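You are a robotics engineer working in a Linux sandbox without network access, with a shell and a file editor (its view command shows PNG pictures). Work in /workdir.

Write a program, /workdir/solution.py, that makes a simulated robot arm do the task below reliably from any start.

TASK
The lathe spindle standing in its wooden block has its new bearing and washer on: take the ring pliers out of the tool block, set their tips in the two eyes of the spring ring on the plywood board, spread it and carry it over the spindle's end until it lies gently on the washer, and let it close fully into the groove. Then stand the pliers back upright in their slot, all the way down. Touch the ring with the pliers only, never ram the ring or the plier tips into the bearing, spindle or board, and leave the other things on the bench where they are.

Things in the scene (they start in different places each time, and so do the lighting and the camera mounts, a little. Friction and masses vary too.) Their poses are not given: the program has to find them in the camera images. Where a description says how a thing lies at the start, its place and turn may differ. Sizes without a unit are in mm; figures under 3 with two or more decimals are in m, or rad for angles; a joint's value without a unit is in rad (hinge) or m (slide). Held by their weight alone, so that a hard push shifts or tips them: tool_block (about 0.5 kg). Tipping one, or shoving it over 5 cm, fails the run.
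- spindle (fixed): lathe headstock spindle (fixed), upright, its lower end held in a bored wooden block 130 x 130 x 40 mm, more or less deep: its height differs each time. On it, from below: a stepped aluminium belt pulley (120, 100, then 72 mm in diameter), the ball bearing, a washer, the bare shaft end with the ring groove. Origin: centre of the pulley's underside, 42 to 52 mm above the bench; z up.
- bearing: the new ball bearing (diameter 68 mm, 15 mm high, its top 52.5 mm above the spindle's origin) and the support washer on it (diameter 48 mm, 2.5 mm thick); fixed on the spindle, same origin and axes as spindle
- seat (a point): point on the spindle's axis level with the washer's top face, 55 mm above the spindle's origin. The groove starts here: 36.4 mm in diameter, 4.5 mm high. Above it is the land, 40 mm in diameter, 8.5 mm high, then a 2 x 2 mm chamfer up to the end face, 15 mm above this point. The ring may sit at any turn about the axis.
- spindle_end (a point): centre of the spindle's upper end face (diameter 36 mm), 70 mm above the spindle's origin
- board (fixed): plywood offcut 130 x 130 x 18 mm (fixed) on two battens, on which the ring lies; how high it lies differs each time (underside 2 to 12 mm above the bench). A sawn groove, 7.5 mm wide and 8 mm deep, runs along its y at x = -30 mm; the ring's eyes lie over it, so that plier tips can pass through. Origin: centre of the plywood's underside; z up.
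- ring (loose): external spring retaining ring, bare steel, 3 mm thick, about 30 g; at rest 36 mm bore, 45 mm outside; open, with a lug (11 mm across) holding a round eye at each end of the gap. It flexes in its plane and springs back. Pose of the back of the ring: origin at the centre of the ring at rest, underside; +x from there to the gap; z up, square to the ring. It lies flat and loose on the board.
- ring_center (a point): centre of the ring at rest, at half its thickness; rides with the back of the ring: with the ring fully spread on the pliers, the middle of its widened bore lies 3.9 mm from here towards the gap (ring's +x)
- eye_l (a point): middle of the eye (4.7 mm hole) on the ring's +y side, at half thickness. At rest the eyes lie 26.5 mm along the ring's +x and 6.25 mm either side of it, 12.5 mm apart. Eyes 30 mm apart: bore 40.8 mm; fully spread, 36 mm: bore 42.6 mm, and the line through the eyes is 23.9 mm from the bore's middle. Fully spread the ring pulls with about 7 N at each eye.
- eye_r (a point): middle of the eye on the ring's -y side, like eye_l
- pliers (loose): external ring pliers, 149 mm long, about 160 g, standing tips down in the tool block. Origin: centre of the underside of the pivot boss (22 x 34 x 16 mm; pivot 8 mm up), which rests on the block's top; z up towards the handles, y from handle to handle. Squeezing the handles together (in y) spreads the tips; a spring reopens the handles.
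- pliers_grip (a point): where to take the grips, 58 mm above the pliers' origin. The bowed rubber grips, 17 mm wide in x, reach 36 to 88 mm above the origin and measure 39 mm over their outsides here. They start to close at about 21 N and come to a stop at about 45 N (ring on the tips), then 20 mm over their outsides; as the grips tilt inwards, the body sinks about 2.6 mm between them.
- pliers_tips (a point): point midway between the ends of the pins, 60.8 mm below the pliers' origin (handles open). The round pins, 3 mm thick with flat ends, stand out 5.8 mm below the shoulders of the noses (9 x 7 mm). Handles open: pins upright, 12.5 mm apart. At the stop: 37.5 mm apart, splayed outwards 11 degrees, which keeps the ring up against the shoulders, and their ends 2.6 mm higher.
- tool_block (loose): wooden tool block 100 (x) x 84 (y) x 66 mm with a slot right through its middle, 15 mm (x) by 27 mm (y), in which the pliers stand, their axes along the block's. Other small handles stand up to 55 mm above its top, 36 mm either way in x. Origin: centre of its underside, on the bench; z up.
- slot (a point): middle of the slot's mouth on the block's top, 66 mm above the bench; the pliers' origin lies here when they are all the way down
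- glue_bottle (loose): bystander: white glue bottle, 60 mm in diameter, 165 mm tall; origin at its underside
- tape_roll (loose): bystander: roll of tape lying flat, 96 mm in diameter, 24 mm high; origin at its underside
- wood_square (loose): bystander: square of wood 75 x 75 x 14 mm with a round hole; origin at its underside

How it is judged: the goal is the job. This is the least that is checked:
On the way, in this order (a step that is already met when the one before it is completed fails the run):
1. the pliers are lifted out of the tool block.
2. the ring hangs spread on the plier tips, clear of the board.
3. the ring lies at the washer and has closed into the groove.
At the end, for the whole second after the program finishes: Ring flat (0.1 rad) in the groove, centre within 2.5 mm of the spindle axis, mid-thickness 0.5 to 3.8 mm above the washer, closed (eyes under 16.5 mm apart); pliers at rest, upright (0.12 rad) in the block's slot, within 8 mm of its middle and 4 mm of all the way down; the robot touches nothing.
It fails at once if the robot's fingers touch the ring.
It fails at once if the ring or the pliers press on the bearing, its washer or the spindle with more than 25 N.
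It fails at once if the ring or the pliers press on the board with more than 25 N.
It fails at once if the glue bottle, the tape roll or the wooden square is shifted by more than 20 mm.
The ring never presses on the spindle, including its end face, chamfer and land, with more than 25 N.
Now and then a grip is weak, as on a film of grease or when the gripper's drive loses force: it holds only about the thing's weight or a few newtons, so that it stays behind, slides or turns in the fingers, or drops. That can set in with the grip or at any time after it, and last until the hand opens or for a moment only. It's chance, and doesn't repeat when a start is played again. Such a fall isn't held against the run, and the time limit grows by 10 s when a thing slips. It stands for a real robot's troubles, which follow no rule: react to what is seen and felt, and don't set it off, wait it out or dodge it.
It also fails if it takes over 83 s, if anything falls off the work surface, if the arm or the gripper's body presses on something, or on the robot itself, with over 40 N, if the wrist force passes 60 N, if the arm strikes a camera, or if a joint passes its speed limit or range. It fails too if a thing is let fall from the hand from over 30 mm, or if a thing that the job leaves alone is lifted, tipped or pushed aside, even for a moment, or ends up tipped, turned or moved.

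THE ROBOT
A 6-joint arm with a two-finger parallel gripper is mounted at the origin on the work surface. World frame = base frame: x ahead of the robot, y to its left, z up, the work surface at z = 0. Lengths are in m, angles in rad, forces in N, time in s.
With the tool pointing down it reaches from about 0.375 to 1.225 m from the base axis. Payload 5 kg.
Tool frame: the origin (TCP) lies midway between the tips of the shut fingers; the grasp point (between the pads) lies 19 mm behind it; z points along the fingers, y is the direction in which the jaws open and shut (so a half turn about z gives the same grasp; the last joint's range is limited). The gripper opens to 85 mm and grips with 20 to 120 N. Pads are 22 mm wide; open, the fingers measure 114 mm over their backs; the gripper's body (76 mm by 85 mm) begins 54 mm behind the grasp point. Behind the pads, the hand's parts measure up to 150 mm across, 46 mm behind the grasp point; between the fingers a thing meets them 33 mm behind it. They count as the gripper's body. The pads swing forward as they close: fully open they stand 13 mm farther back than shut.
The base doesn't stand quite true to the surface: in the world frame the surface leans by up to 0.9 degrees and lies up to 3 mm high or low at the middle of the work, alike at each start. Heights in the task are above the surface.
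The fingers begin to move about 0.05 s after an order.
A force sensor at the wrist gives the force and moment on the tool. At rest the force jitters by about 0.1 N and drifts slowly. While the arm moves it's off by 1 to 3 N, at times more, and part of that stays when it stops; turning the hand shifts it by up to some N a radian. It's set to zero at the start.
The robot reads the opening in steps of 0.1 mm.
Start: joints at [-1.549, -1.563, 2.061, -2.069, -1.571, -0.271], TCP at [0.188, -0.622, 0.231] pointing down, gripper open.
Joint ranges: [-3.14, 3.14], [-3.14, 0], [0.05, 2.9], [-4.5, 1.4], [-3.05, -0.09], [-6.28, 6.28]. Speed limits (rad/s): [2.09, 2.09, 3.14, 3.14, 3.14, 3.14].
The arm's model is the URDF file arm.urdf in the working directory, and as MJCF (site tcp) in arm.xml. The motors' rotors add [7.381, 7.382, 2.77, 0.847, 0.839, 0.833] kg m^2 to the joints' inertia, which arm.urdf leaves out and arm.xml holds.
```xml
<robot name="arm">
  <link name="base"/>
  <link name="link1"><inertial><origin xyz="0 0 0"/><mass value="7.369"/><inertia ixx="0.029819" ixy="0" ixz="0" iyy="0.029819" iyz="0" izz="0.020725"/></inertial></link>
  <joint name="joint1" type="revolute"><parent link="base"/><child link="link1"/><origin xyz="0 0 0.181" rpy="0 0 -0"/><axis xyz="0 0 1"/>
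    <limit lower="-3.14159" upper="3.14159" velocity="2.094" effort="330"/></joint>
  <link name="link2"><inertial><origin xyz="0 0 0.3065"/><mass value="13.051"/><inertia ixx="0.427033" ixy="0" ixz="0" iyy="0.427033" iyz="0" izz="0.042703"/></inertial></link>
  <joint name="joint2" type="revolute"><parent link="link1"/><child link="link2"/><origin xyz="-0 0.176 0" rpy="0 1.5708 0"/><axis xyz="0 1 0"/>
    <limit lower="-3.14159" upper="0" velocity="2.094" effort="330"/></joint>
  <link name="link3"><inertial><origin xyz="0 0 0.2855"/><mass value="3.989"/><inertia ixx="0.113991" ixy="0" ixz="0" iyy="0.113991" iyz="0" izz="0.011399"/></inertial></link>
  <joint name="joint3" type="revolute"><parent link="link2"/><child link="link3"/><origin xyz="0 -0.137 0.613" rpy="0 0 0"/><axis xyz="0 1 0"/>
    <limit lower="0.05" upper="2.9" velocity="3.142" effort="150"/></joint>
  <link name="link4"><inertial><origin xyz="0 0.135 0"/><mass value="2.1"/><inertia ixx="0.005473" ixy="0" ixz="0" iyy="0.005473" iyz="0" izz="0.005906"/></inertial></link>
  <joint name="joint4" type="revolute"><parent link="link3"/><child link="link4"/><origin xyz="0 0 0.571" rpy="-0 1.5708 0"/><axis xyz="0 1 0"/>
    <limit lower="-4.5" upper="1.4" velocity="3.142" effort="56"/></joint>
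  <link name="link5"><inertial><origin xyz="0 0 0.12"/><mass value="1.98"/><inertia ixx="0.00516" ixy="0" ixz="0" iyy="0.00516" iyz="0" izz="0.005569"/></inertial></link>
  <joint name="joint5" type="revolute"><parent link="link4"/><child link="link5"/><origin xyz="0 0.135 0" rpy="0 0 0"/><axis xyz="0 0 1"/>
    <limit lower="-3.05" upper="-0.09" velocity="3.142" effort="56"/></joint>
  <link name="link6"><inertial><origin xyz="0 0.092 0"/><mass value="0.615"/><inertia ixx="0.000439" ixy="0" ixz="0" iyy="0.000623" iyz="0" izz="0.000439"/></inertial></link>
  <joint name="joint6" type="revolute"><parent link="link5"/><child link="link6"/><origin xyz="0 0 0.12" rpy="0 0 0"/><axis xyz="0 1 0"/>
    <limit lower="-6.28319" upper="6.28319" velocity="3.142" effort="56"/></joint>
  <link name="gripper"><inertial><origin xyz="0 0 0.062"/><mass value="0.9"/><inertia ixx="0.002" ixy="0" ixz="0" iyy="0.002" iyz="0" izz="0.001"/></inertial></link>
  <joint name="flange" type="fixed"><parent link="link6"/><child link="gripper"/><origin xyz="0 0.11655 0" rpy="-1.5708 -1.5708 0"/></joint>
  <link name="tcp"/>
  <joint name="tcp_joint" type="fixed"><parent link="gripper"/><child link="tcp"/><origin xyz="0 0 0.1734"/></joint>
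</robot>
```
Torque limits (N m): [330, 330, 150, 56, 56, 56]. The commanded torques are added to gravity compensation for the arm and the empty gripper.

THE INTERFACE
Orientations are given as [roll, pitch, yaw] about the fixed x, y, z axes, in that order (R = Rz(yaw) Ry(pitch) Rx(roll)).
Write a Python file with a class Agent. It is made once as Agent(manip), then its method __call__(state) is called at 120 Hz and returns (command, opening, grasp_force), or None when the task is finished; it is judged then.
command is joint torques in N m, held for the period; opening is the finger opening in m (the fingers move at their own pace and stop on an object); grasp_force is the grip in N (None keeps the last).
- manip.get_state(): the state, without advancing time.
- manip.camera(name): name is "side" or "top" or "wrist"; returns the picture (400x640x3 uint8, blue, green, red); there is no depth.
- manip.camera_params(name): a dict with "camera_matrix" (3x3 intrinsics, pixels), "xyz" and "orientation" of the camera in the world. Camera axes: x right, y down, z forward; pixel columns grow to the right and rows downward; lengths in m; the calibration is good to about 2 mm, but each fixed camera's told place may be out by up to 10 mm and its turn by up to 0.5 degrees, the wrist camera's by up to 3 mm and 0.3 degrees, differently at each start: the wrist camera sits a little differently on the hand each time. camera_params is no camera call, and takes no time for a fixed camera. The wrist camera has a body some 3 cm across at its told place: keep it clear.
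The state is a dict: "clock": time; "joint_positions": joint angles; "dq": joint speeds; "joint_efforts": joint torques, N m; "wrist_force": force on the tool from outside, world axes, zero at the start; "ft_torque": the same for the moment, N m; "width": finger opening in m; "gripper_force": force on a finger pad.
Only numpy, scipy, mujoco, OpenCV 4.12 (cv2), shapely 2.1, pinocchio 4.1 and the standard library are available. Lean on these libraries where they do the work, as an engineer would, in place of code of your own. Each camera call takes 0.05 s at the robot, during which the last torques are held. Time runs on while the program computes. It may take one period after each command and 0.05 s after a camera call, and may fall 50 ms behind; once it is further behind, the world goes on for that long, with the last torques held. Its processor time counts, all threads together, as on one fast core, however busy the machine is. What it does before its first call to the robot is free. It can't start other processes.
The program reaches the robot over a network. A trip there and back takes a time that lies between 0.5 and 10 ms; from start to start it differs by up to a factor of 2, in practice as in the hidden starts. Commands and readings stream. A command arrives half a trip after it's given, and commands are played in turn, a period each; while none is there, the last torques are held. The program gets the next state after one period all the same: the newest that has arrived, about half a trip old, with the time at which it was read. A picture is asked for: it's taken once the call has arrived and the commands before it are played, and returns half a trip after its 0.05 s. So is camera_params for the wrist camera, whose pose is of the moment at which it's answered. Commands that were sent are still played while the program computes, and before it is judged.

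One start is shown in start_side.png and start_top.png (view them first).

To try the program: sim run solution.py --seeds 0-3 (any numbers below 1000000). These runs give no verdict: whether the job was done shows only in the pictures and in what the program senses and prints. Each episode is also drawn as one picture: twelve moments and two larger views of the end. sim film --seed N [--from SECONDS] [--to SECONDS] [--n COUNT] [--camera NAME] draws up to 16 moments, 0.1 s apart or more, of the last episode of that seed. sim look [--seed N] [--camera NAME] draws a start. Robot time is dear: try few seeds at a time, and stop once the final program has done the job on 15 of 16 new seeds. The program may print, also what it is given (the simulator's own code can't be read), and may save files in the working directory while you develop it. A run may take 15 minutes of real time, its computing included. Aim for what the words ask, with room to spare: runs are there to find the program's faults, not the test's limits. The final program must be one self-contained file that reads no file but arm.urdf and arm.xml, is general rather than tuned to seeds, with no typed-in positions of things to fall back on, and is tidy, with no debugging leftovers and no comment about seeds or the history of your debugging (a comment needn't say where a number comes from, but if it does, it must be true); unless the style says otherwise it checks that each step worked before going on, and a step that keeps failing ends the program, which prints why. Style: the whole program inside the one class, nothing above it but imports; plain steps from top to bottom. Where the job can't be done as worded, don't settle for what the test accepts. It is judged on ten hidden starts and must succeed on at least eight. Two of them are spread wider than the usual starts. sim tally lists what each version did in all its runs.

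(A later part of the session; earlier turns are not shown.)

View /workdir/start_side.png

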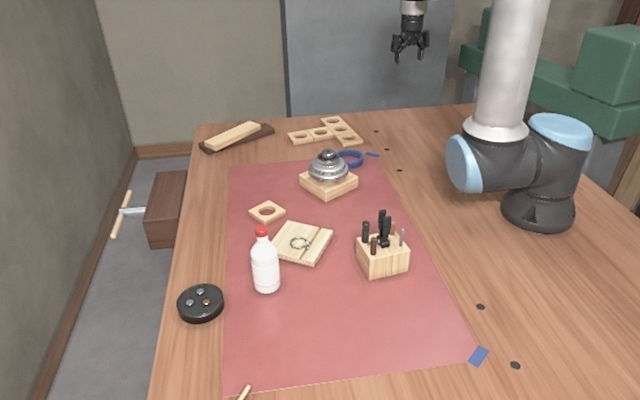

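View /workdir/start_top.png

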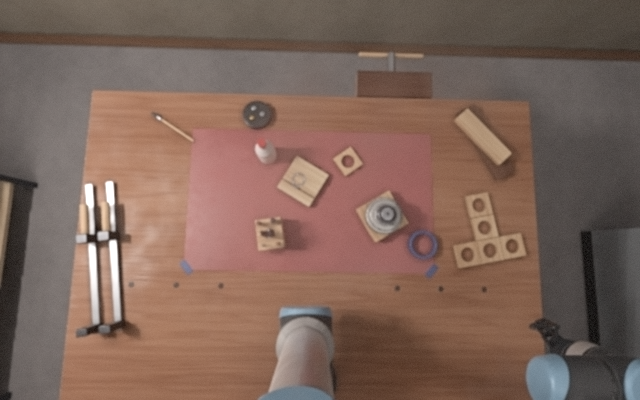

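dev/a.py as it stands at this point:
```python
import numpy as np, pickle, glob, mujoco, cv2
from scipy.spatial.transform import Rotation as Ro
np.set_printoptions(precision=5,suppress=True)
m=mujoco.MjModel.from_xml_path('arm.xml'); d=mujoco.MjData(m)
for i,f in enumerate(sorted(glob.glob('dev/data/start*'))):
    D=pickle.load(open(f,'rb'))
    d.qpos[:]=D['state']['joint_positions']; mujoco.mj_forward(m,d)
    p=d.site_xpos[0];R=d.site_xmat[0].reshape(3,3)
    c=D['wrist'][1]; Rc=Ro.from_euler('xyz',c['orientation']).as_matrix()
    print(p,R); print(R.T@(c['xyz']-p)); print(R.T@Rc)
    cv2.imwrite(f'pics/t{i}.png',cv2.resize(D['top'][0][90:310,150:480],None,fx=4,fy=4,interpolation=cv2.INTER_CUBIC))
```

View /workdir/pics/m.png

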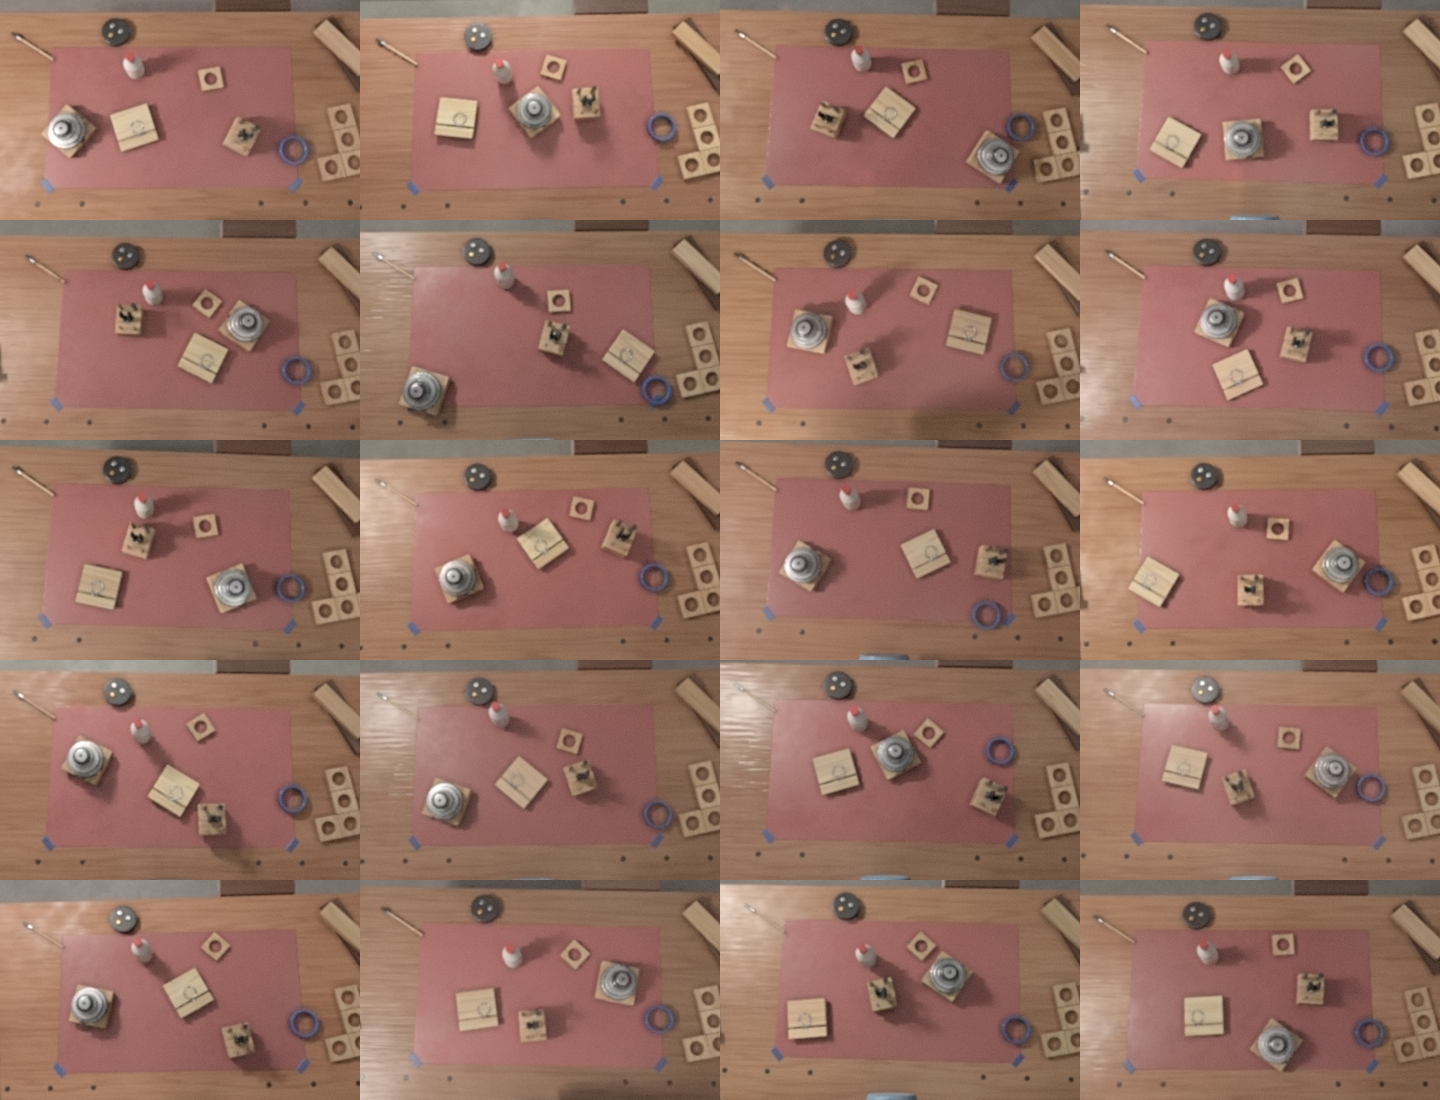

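```bash
cd /workdir; cat > dev/a.py <<'E'
import numpy as np, pickle, glob, cv2
from scipy.spatial.transform import Rotation as Ro
D=pickle.load(open(sorted(glob.glob('dev/data/start*'))[0],'rb'))
c=D['top'][1];R=Ro.from_euler('xyz',c['orientation']).as_matrix()
def bp(u,v,z):
    u=(u+.5)/4-.5+150;v=(v+.5)/4-.5+90
    r=R@np.linalg.inv(c['camera_matrix'])@[u,v,1];return c['xyz']+r*(z-c['xyz'][2])/r[2]
print(bp(203,511,.117),bp(508,508,.028),bp(930,543,.07))
print(bp(440,565,.025),bp(580,520,.025))
print(bp(852,575,.066),bp(912,467,.066))
E
python3 dev/a.py
cat > dev/base.py <<'E'
import numpy as np, cv2, pickle, time, mujoco
from scipy.spatial.transform import Rotation as Ro
class Base:
    DT=1/120
    def __init__(s, manip):
        s.manip=manip
        s.model=mujoco.MjModel.from_xml_path('arm.xml'); s.model.opt.gravity[:]=0
        s.data=mujoco.MjData(s.model)
        s.log=[];s.pics=[]
        s.opening=.085;s.force=20
        s.steps=s.job(); s.q_ref=None; s.integ=np.zeros(6)
        s.w=24.
    def fk(s,q):
        s.data.qpos[:]=q; mujoco.mj_kinematics(s.model,s.data); mujoco.mj_comPos(s.model,s.data)
        return s.data.site_xpos[0].copy(), s.data.site_xmat[0].reshape(3,3).copy()
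    def jac(s):
        J=np.zeros((6,6)); mujoco.mj_jacSite(s.model,s.data,J[:3],J[3:],0); return J
    def ik(s,p,R,q,n=2):
        for _ in range(n):
            p0,R0=s.fk(q); e=np.r_[p-p0,cv2.Rodrigues(R@R0.T)[0].ravel()]
            dq=np.linalg.solve(s.jac(),e); q=q+dq*min(1,.4/max(1e-9,abs(dq).max()))
        return q
    def __call__(s,st):
        s.st=st; q=st['joint_positions']
        if s.q_ref is None:
            s.q_ref=q.copy(); s.hist=[q.copy()]*4; s.p,s.R=s.fk(q)
        try: next(s.steps)
        except StopIteration:
            pickle.dump((s.log,s.pics),open('/workdir/dev/data/%s.pkl'%s.name,'wb')); return None
        s.hist=s.hist[1:]+[s.q_ref.copy()]
        h=s.hist
        acc=(h[3]-2*h[2]+h[1])/s.DT**2; vel=(h[2]-h[0])/(2*s.DT); pos=h[1]
        s.data.qpos[:]=q; s.data.qvel[:]=vel; mujoco.mj_forward(s.model,s.data)
        M=np.zeros((6,6)); 
        for i in range(6): mujoco.mj_mulM(s.model,s.data,M[i],np.eye(6)[i])
        e=pos-q
        s.integ+=e*s.DT
        w=s.w
        tau=M@(acc+w*w*(e+5*s.integ)+1.6*w*(vel-st['dq']))+s.data.qfrc_bias
        s.log.append(np.r_[st['clock'],q,st['dq'],pos,vel,tau,st['wrist_force'],st['ft_torque'],st['width'],st['gripper_force'],acc,st['joint_efforts']])
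        return tau,s.opening,s.force
    def down(s,yaw,tilt=0):
        return Ro.from_euler('z',yaw).as_matrix()@np.diag([1.,-1,-1])@Ro.from_euler('y',tilt).as_matrix()
    def wait(s,T):
        for _ in range(int(T/s.DT)): yield
    def move(s,p,R,T):
        p0,R0=s.p,s.R; rv=cv2.Rodrigues(R@R0.T)[0]; n=int(T/s.DT); p=np.array(p,float)
        for i in range(1,n+1):
            u=i/n;u=u**3*(10-15*u+6*u*u)
            s.p=p0+u*(p-p0); s.R=cv2.Rodrigues(rv*u)[0]@R0; s.q_ref=s.ik(s.p,s.R,s.q_ref); yield
    def movej(s,p,R,T):
        q0=s.q_ref; q1=s.ik(np.array(p),R,q0,30); n=int(T/s.DT)
        for i in range(1,n+1):
            u=i/n;u=u**3*(10-15*u+6*u*u); s.q_ref=q0+u*(q1-q0); yield
        s.p,s.R=np.array(p,float),R
    def snap(s,tag,cam='wrist'):
        yield from s.wait(.3)
        im=s.manip.camera(cam); yield
        s.pics.append((tag,im,s.st['joint_positions'].copy(),s.st['width'],s.manip.camera_params(cam)))
        yield
E
cat dev/base.py > dev/p1.py; cat >> dev/p1.py <<'E'
class Agent(Base):
    name='p1'
    def job(s):
        def view(t,yaw,d,tilt=0,off=0):
            R=s.down(yaw,tilt); cam=np.array([.0807,.024,-.1434]); ax=np.array([-.3135,0,.9496])
            return np.array(t)-R@(cam+ax*d),R
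        yield from s.move(s.p+[0,0,.1],s.R,.7)
        T=[(.566,-.31,.066),(.57,.035,.028),(.57,.345,.117)]
        T=TARGETS
        for k,t in enumerate(T):
            for j,(yaw,d) in enumerate([(0,.3),(0,.2 if k else .29),(1.2,.2 if k else .29),(-1.2,.2 if k else .29)]):
                p,R=view(t,yaw,d)
                if j==0: p[2]=max(p[2],.25)
                yield from s.movej(p,R,2.0 if j in (0,3) else 1.3)
                yield from s.snap((k,j))
            yield from s.move(np.r_[s.p[:2],.25],s.R,1)
E
```

```text
[0.55318083 0.34638007 0.117     ] [0.5629191  0.11794246 0.028     ] [ 0.52615366 -0.23210533  0.07      ]
[0.51535885 0.17538408 0.025     ] [0.5523837  0.05701382 0.025     ]
[ 0.50096899 -0.16813778  0.066     ] [ 0.58947223 -0.22021721  0.066     ]
```

```bash
cd /workdir; sed -i 's/T=TARGETS/T=[(.526,-.228,.066),(.555,.118,.028),(.553,.346,.117)]/' dev/p1.py; sim run dev/p1.py --seeds 0; cat > dev/a.py <<'E'
import numpy as np, pickle, glob, cv2
log,pics=pickle.load(open('dev/data/p1.pkl','rb'))
ims=[p[1] for p in pics]
cv2.imwrite('pics/m.png',np.vstack([np.hstack(ims[i*3:i*3+3]) for i in range(4)]))
L=np.array(log); np.set_printoptions(precision=2,suppress=True,linewidth=200)
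e=(L[:,13:19]-L[:,1:7])*1e3
for i in range(0,900,15): print(L[i,0].round(3),e[i],L[i,19:25],L[i,25:31],L[i,31:34])
E
python3 dev/a.py; python3 -c "import matplotlib"
```

View /workdir/pics/m.png

```text
seed 0: stopped at 1.83 s: the force at the wrist passed 60 N (1.83 s)
  peaks (forces smoothed over 0.04 s; joint_speed as a share of its limit): {'wrist_N': 60.49, 'joint_speed': 0.41}
seed 0 drawn, picture: /workdir/pics/film_3_0.png
1 run
Traceback (most recent call last):
  File "/workdir/dev/a.py", line 2, in <module>
    log,pics=pickle.load(open('dev/data/p1.pkl','rb'))
                         ~~~~^^^^^^^^^^^^^^^^^^^^^^^^
FileNotFoundError: [Errno 2] No such file or directory: 'dev/data/p1.pkl'
Traceback (most recent call last):
  File "<string>", line 1, in <module>
    import matplotlib
ModuleNotFoundError: No module named 'matplotlib'
```

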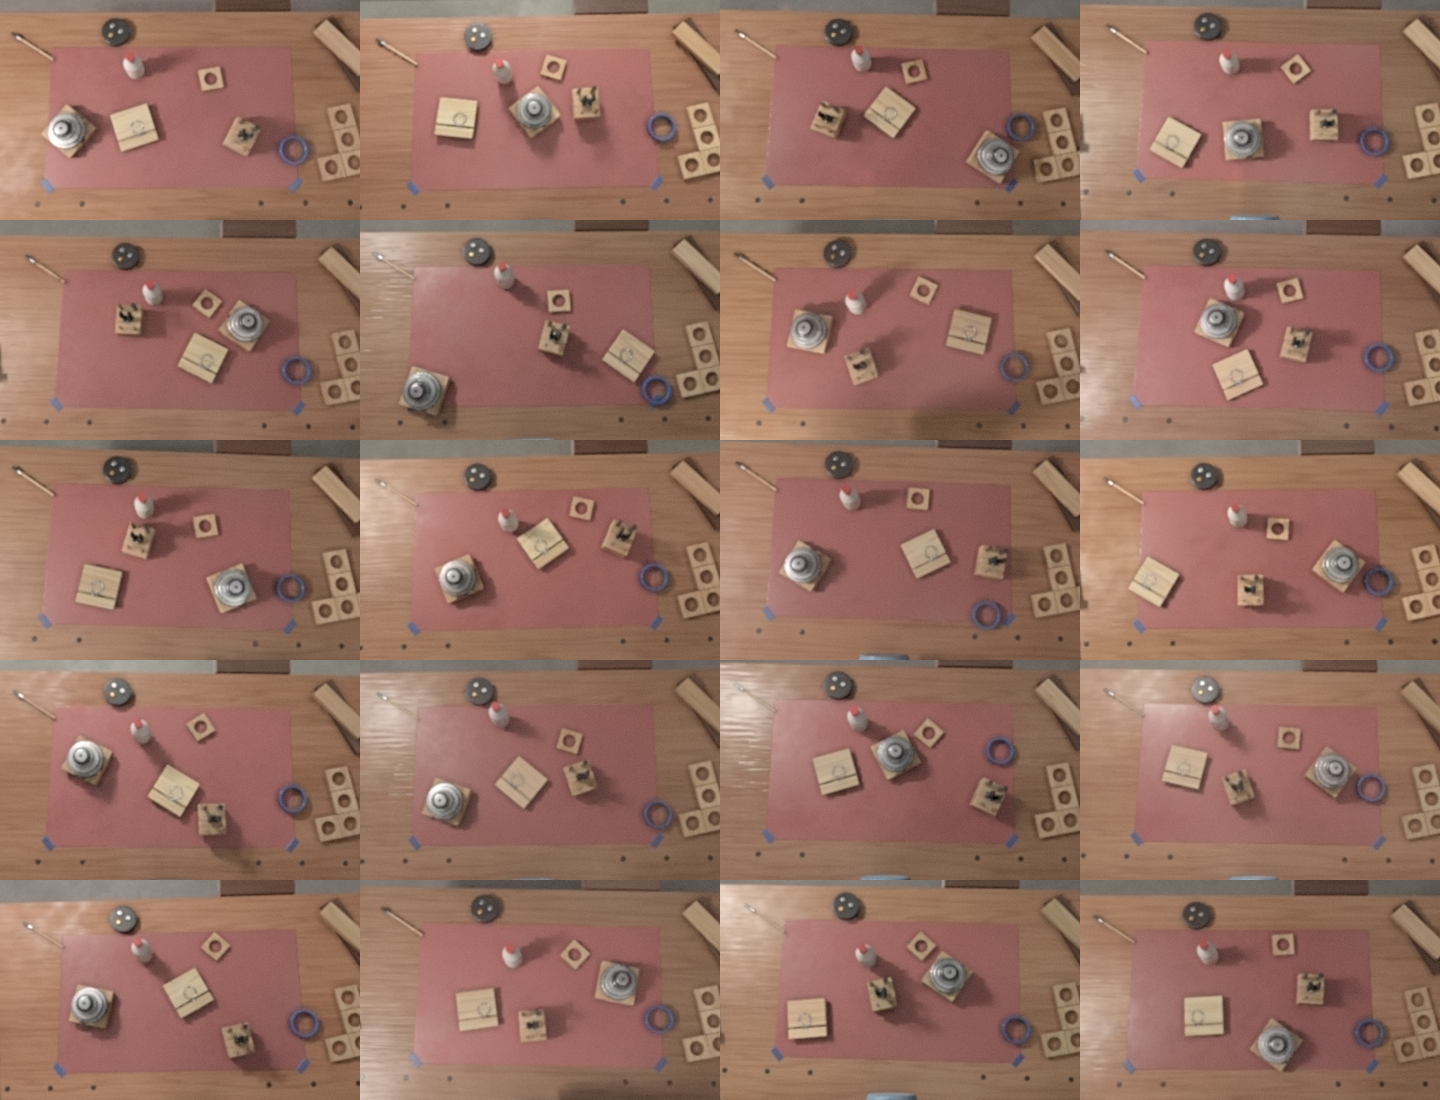

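View /workdir/pics/film_3_0.png

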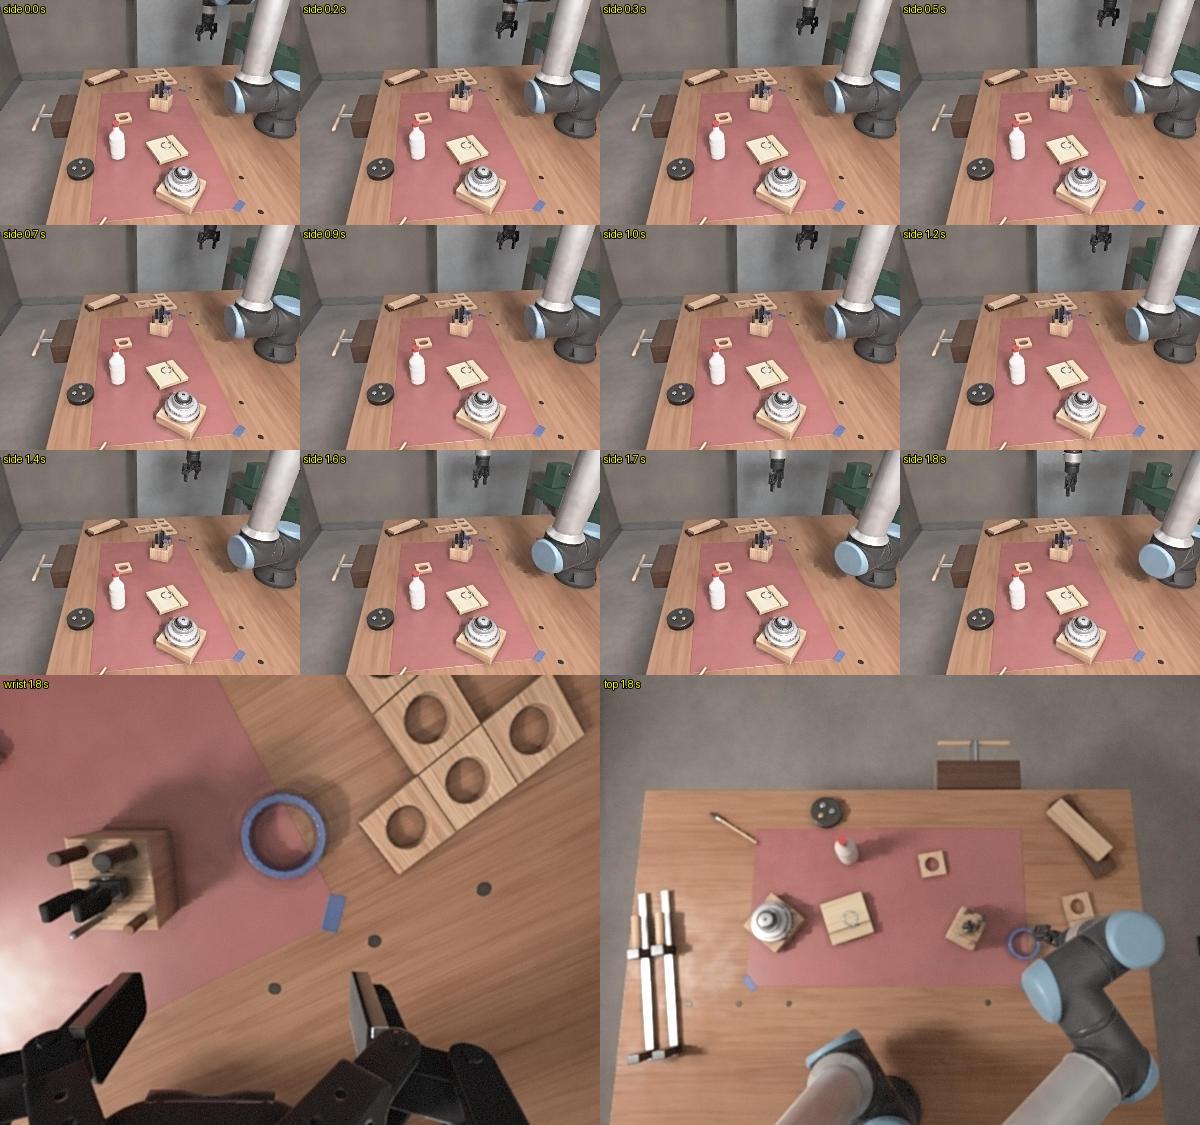

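```bash
cd /workdir; python3 - <<'E'
s=open('dev/base.py').read()
s=s.replace("s.w=24.","s.w=15.; s.f=open('/workdir/dev/data/%s.bin'%s.name,'wb',buffering=0)")
s=s.replace("        return tau,s.opening","        s.f.write(s.log[-1].tobytes())\n        return tau,s.opening").replace("5*s.integ","3*s.integ")
open('dev/base.py','w').write(s)
p=open('dev/p1.py').read(); open('dev/p1.py','w').write(s+p[p.index('class Agent'):])
E
sim run dev/p1.py --seeds 0; cat > dev/plot.py <<'E'
import numpy as np, cv2
def plot(t,series,fn='pics/p.png',W=1500,H=170):
    rows=[]
    cols=[(255,0,0),(0,150,0),(0,0,255),(200,150,0),(200,0,200),(0,0,0)]
    for name,Y in series:
        Y=np.asarray(Y).reshape(len(t),-1); im=np.full((H,W,3),255,np.uint8); lo,hi=np.nanmin(Y),np.nanmax(Y)+1e-9
        X=((t-t[0])/(t[-1]-t[0])*(W-1))
        if lo<0<hi: y=int((hi)/(hi-lo)*(H-10)+5); cv2.line(im,(0,y),(W,y),(200,200,200))
        step=1 if t[-1]-t[0]<30 else 5
        if t[-1]-t[0]<4: step=.25
        for s in np.arange(np.ceil(t[0]),t[-1],step):
            x=int((s-t[0])/(t[-1]-t[0])*(W-1)); cv2.line(im,(x,0),(x,H),(225,225,225)); cv2.putText(im,'%g'%s,(x,H-3),0,.35,(90,90,90))
        for k in range(Y.shape[1]):
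            cv2.polylines(im,[(np.c_[X,(hi-Y[:,k])/(hi-lo)*(H-10)+5]*16).astype(np.int32)],False,cols[k%6],1,cv2.LINE_AA,4)
        cv2.putText(im,'%s [%.4g, %.4g]'%(name,lo,hi),(5,14),0,.5,(0,0,0)); im[-1]=0; rows.append(im)
    cv2.imwrite(fn,np.vstack(rows))
E
cat > dev/a.py <<'E'
import numpy as np
from plot import plot
L=np.fromfile('dev/data/p1.bin').reshape(-1,51)
L=L[L[:,0]<9]
e=(L[:,13:19]-L[:,1:7])*1e3
plot(L[:,0],[('e123',e[:,:3]),('e456',e[:,3:]),('dq',L[:,7:13]),('tau',L[:,25:28]),('tau',L[:,28:31]),('F',L[:,31:34]),('dt',np.gradient(L[:,0]))])
E
python3 dev/a.py
```

View /workdir/pics/p.png

```text
seed 0: ran (29.48 s)
  peaks (forces smoothed over 0.04 s; joint_speed as a share of its limit): {'wrist_N': 1.78, 'joint_speed': 0.73}
seed 0 drawn, picture: /workdir/pics/film_4_0.png
1 run
```

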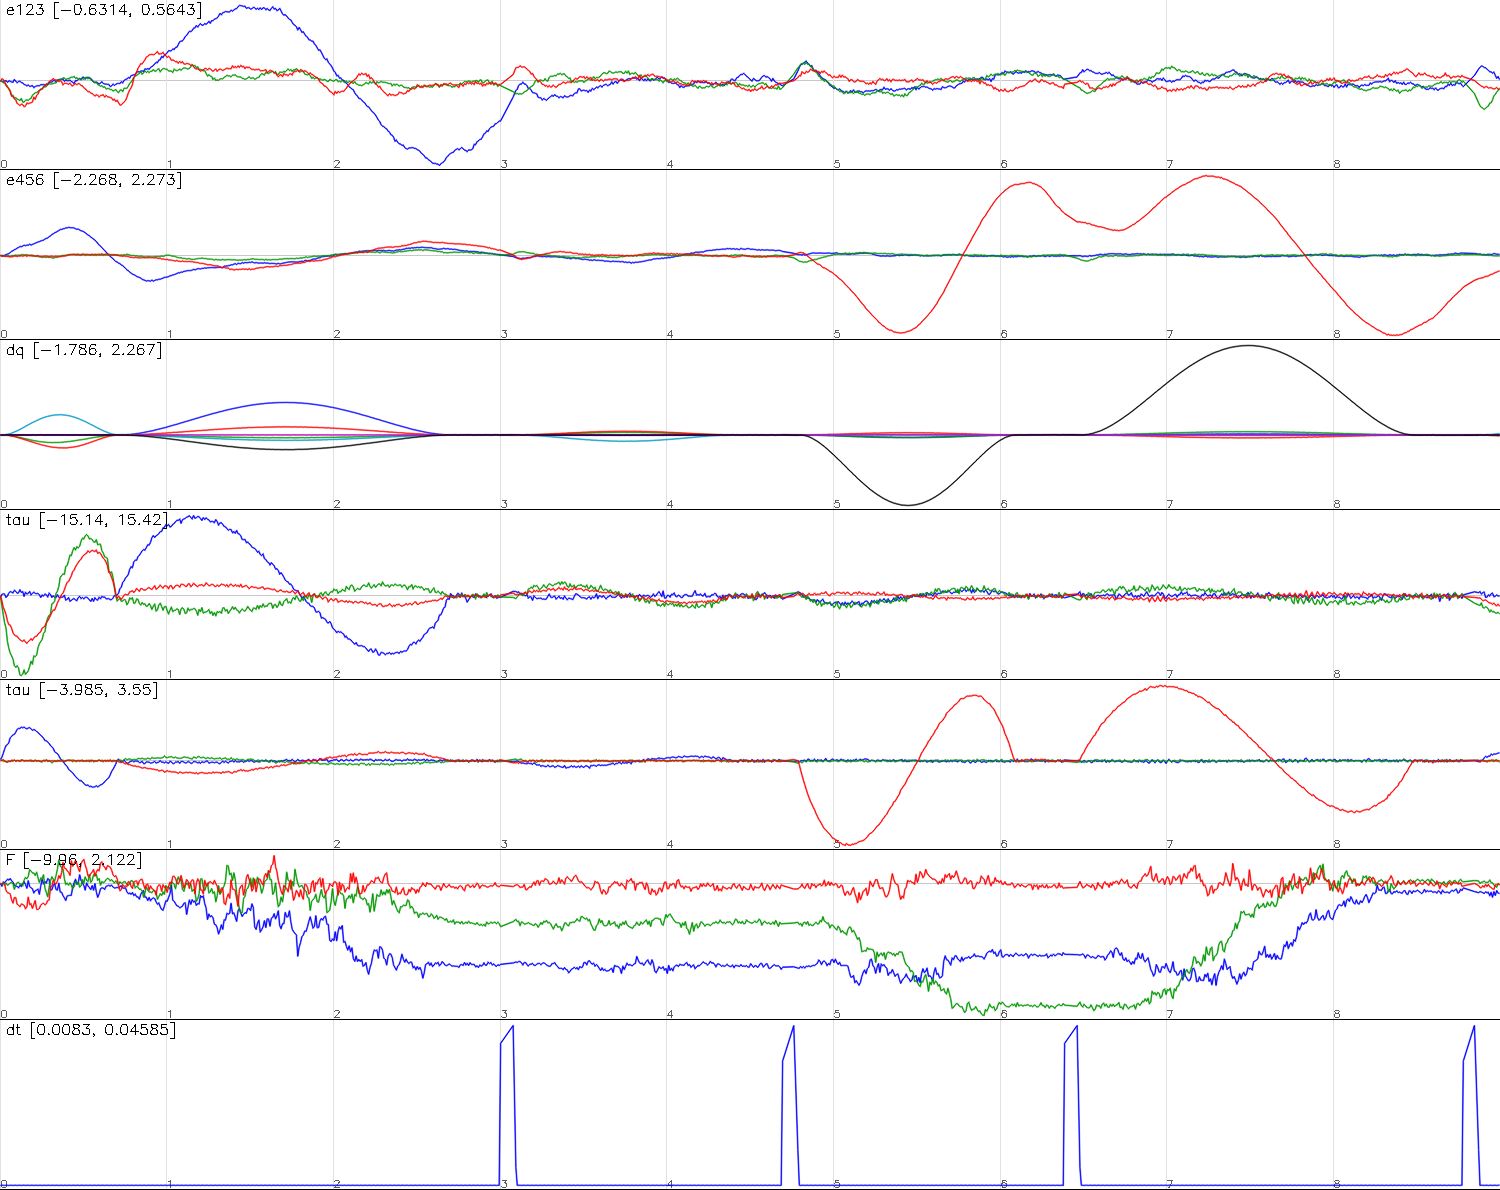

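```bash
cd /workdir; cat > dev/a.py <<'E'
import numpy as np, pickle, cv2, mujoco
np.set_printoptions(precision=4,suppress=True,linewidth=200)
log,pics=pickle.load(open('dev/data/p1.pkl','rb'))
ims=[p[1] for p in pics]
cv2.imwrite('pics/m.png',np.vstack([np.hstack(ims[i*3:i*3+3]) for i in range(4)]))
L=np.array(log)
print(L[355:368,0])
S=L[10:355]
for j in range(6):
    a=np.diff(S[:,25+j],2); b=np.diff(S[:,45+j],2); c=np.diff(S[:,7+j],2); a1=np.diff(S[:,25+j])[1:]
    print(j,[round(np.corrcoef(a[:-8],b[k:k-8])[0,1],2) for k in range(7)])
    v=np.gradient(S[:,1+j],S[:,0]); acc=np.gradient(S[:,7+j],S[:,0])
    print(' vel lag',np.linalg.lstsq(acc[:,None],v-S[:,7+j],rcond=None)[0])
m=mujoco.MjModel.from_xml_path('arm.xml'); m.opt.gravity[:]=0; d=mujoco.MjData(m)
res=[]
for r in L:
    d.qpos[:]=r[13:19];d.qvel[:]=r[19:25];d.qacc[:]=r[39:45];mujoco.mj_inverse(m,d);res.append(r[25:31]-d.qfrc_inverse)
res=np.array(res)
for j in range(6):
    A=np.c_[L[:,19+j],np.tanh(L[:,19+j]/.01),L[:,39+j],np.ones(len(L))]
    print(j,np.linalg.lstsq(A,res[:,j],rcond=None)[0])
E
python3 dev/a.py
```

View /workdir/pics/m.png

```text
[2.9583 2.9667 2.975  2.9833 2.9917 3.     3.075  3.0917 3.1    3.1083 3.1167 3.125  3.1333]
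0 [np.float64(0.02), np.float64(-0.62), np.float64(0.96), np.float64(-0.45), np.float64(-0.05), np.float64(0.06), np.float64(-0.03)]
 vel lag [0.0003]
1 [np.float64(-0.05), np.float64(-0.64), np.float64(0.9), np.float64(-0.26), np.float64(-0.08), np.float64(-0.15), np.float64(0.1)]
 vel lag [0.0003]
2 [np.float64(-0.22), np.float64(-0.6), np.float64(0.87), np.float64(-0.05), np.float64(-0.28), np.float64(-0.2), np.float64(0.23)]
 vel lag [0.0003]
3 [np.float64(-0.15), np.float64(-0.28), np.float64(0.54), np.float64(-0.16), np.float64(-0.14), np.float64(-0.01), np.float64(0.11)]
 vel lag [0.0001]
4 [np.float64(0.03), np.float64(-0.31), np.float64(0.55), np.float64(-0.34), np.float64(0.03), np.float64(0.03), np.float64(-0.0)]
 vel lag [0.0006]
5 [np.float64(0.02), np.float64(-0.19), np.float64(0.4), np.float64(-0.32), np.float64(0.11), np.float64(-0.03), np.float64(0.04)]
 vel lag [0.]
0 [4.8348 0.0091 0.0168 0.0106]
1 [ 3.9851  0.0471  0.0527 -0.0058]
2 [ 1.4577  0.033  -0.0098  0.002 ]
3 [ 0.5716  0.0029 -0.0073 -0.0001]
4 [  -0.0067   -0.6738 -290.1938   -0.0002]
5 [ 0.5365  0.0139 -0.0056  0.0026]
```

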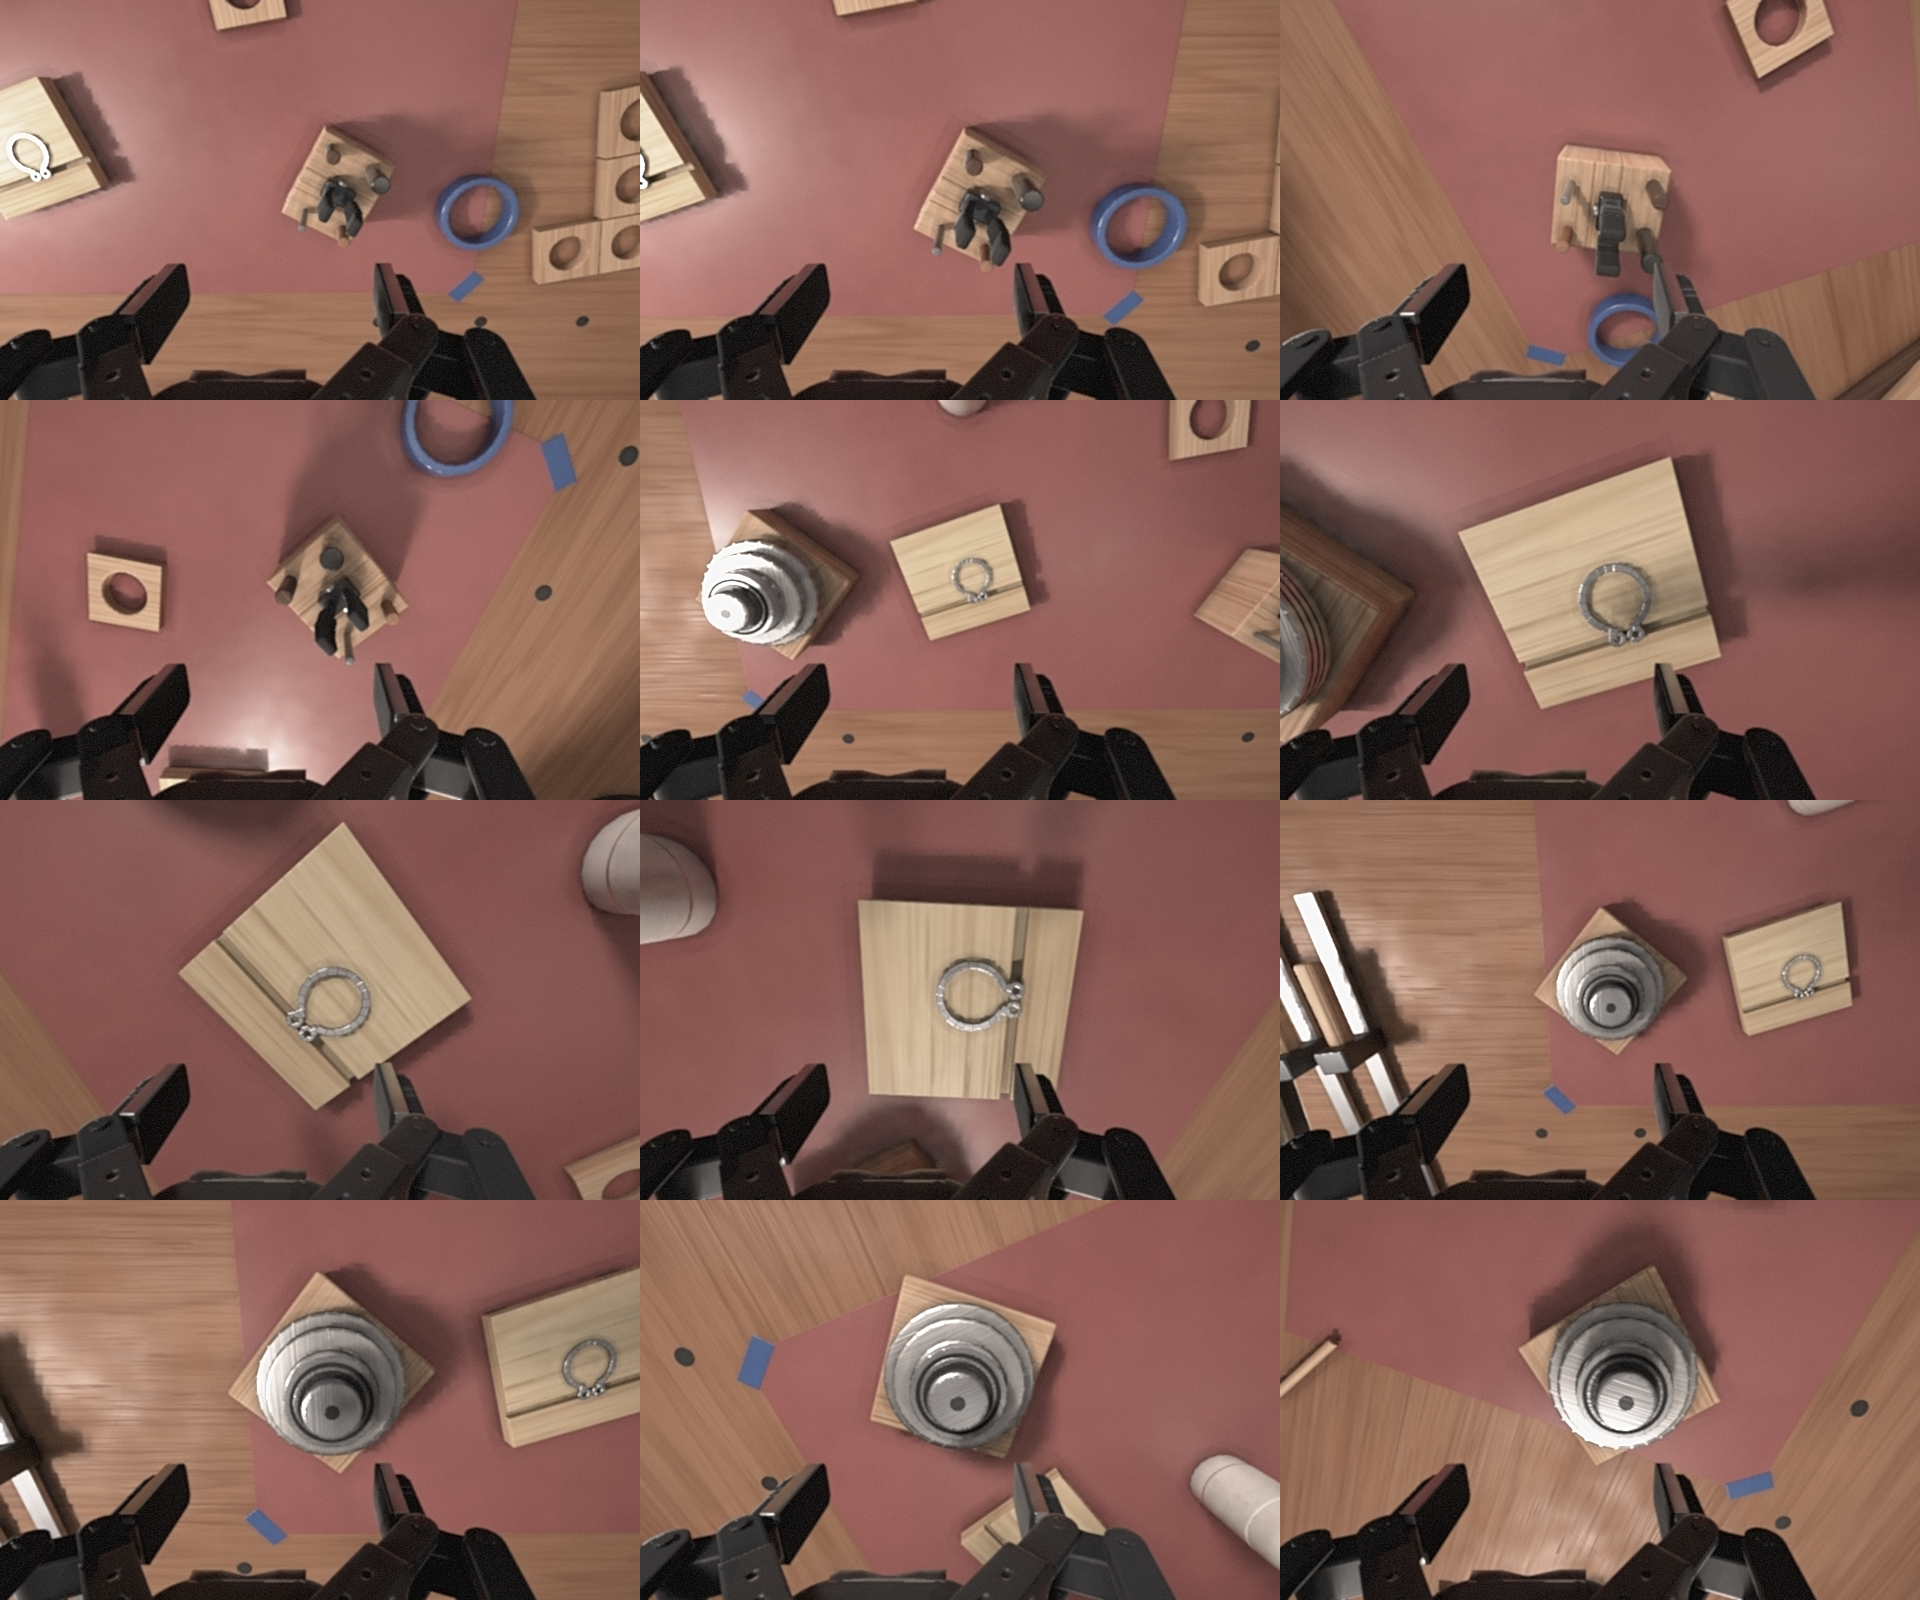

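```bash
cd /workdir; cat dev/base.py > dev/p2.py; cat >> dev/p2.py <<'E'
class Agent(Base):
    name='p2'
    def job(s):
        s.w=24.
        yield from s.move(s.p+[0,0,.1],s.R,.7)
        yield from s.wait(.9)
E
sim run dev/p2.py --seeds 0; cat > dev/a.py <<'E'
import numpy as np, pickle, cv2
from plot import plot
L=np.fromfile('dev/data/p2.bin').reshape(-1,51)
e=(L[:,13:19]-L[:,1:7])*1e3
plot(L[:,0],[('e',e),('dq',L[:,7:13]-L[:,19:25]),('tau',L[:,25:28]),('tau',L[:,28:31]),('F',L[:,31:34])])
log,pics=pickle.load(open('dev/data/p1.pkl','rb'))
ims=[cv2.resize(pics[i][1][125:285,255:415],None,fx=4,fy=4,interpolation=cv2.INTER_CUBIC) for i in (1,2,5,7,9,11)]
cv2.imwrite('pics/m.png',np.vstack([np.hstack(ims[i*3:i*3+3]) for i in range(2)]))
E
python3 dev/a.py
```

View /workdir/pics/p.png

View /workdir/pics/m.png

```text
seed 0: ran (2.91 s)
  peaks (forces smoothed over 0.04 s; joint_speed as a share of its limit): {'wrist_N': 38.96, 'joint_speed': 0.16}
seed 0 drawn, picture: /workdir/pics/film_5_0.png
1 run
```

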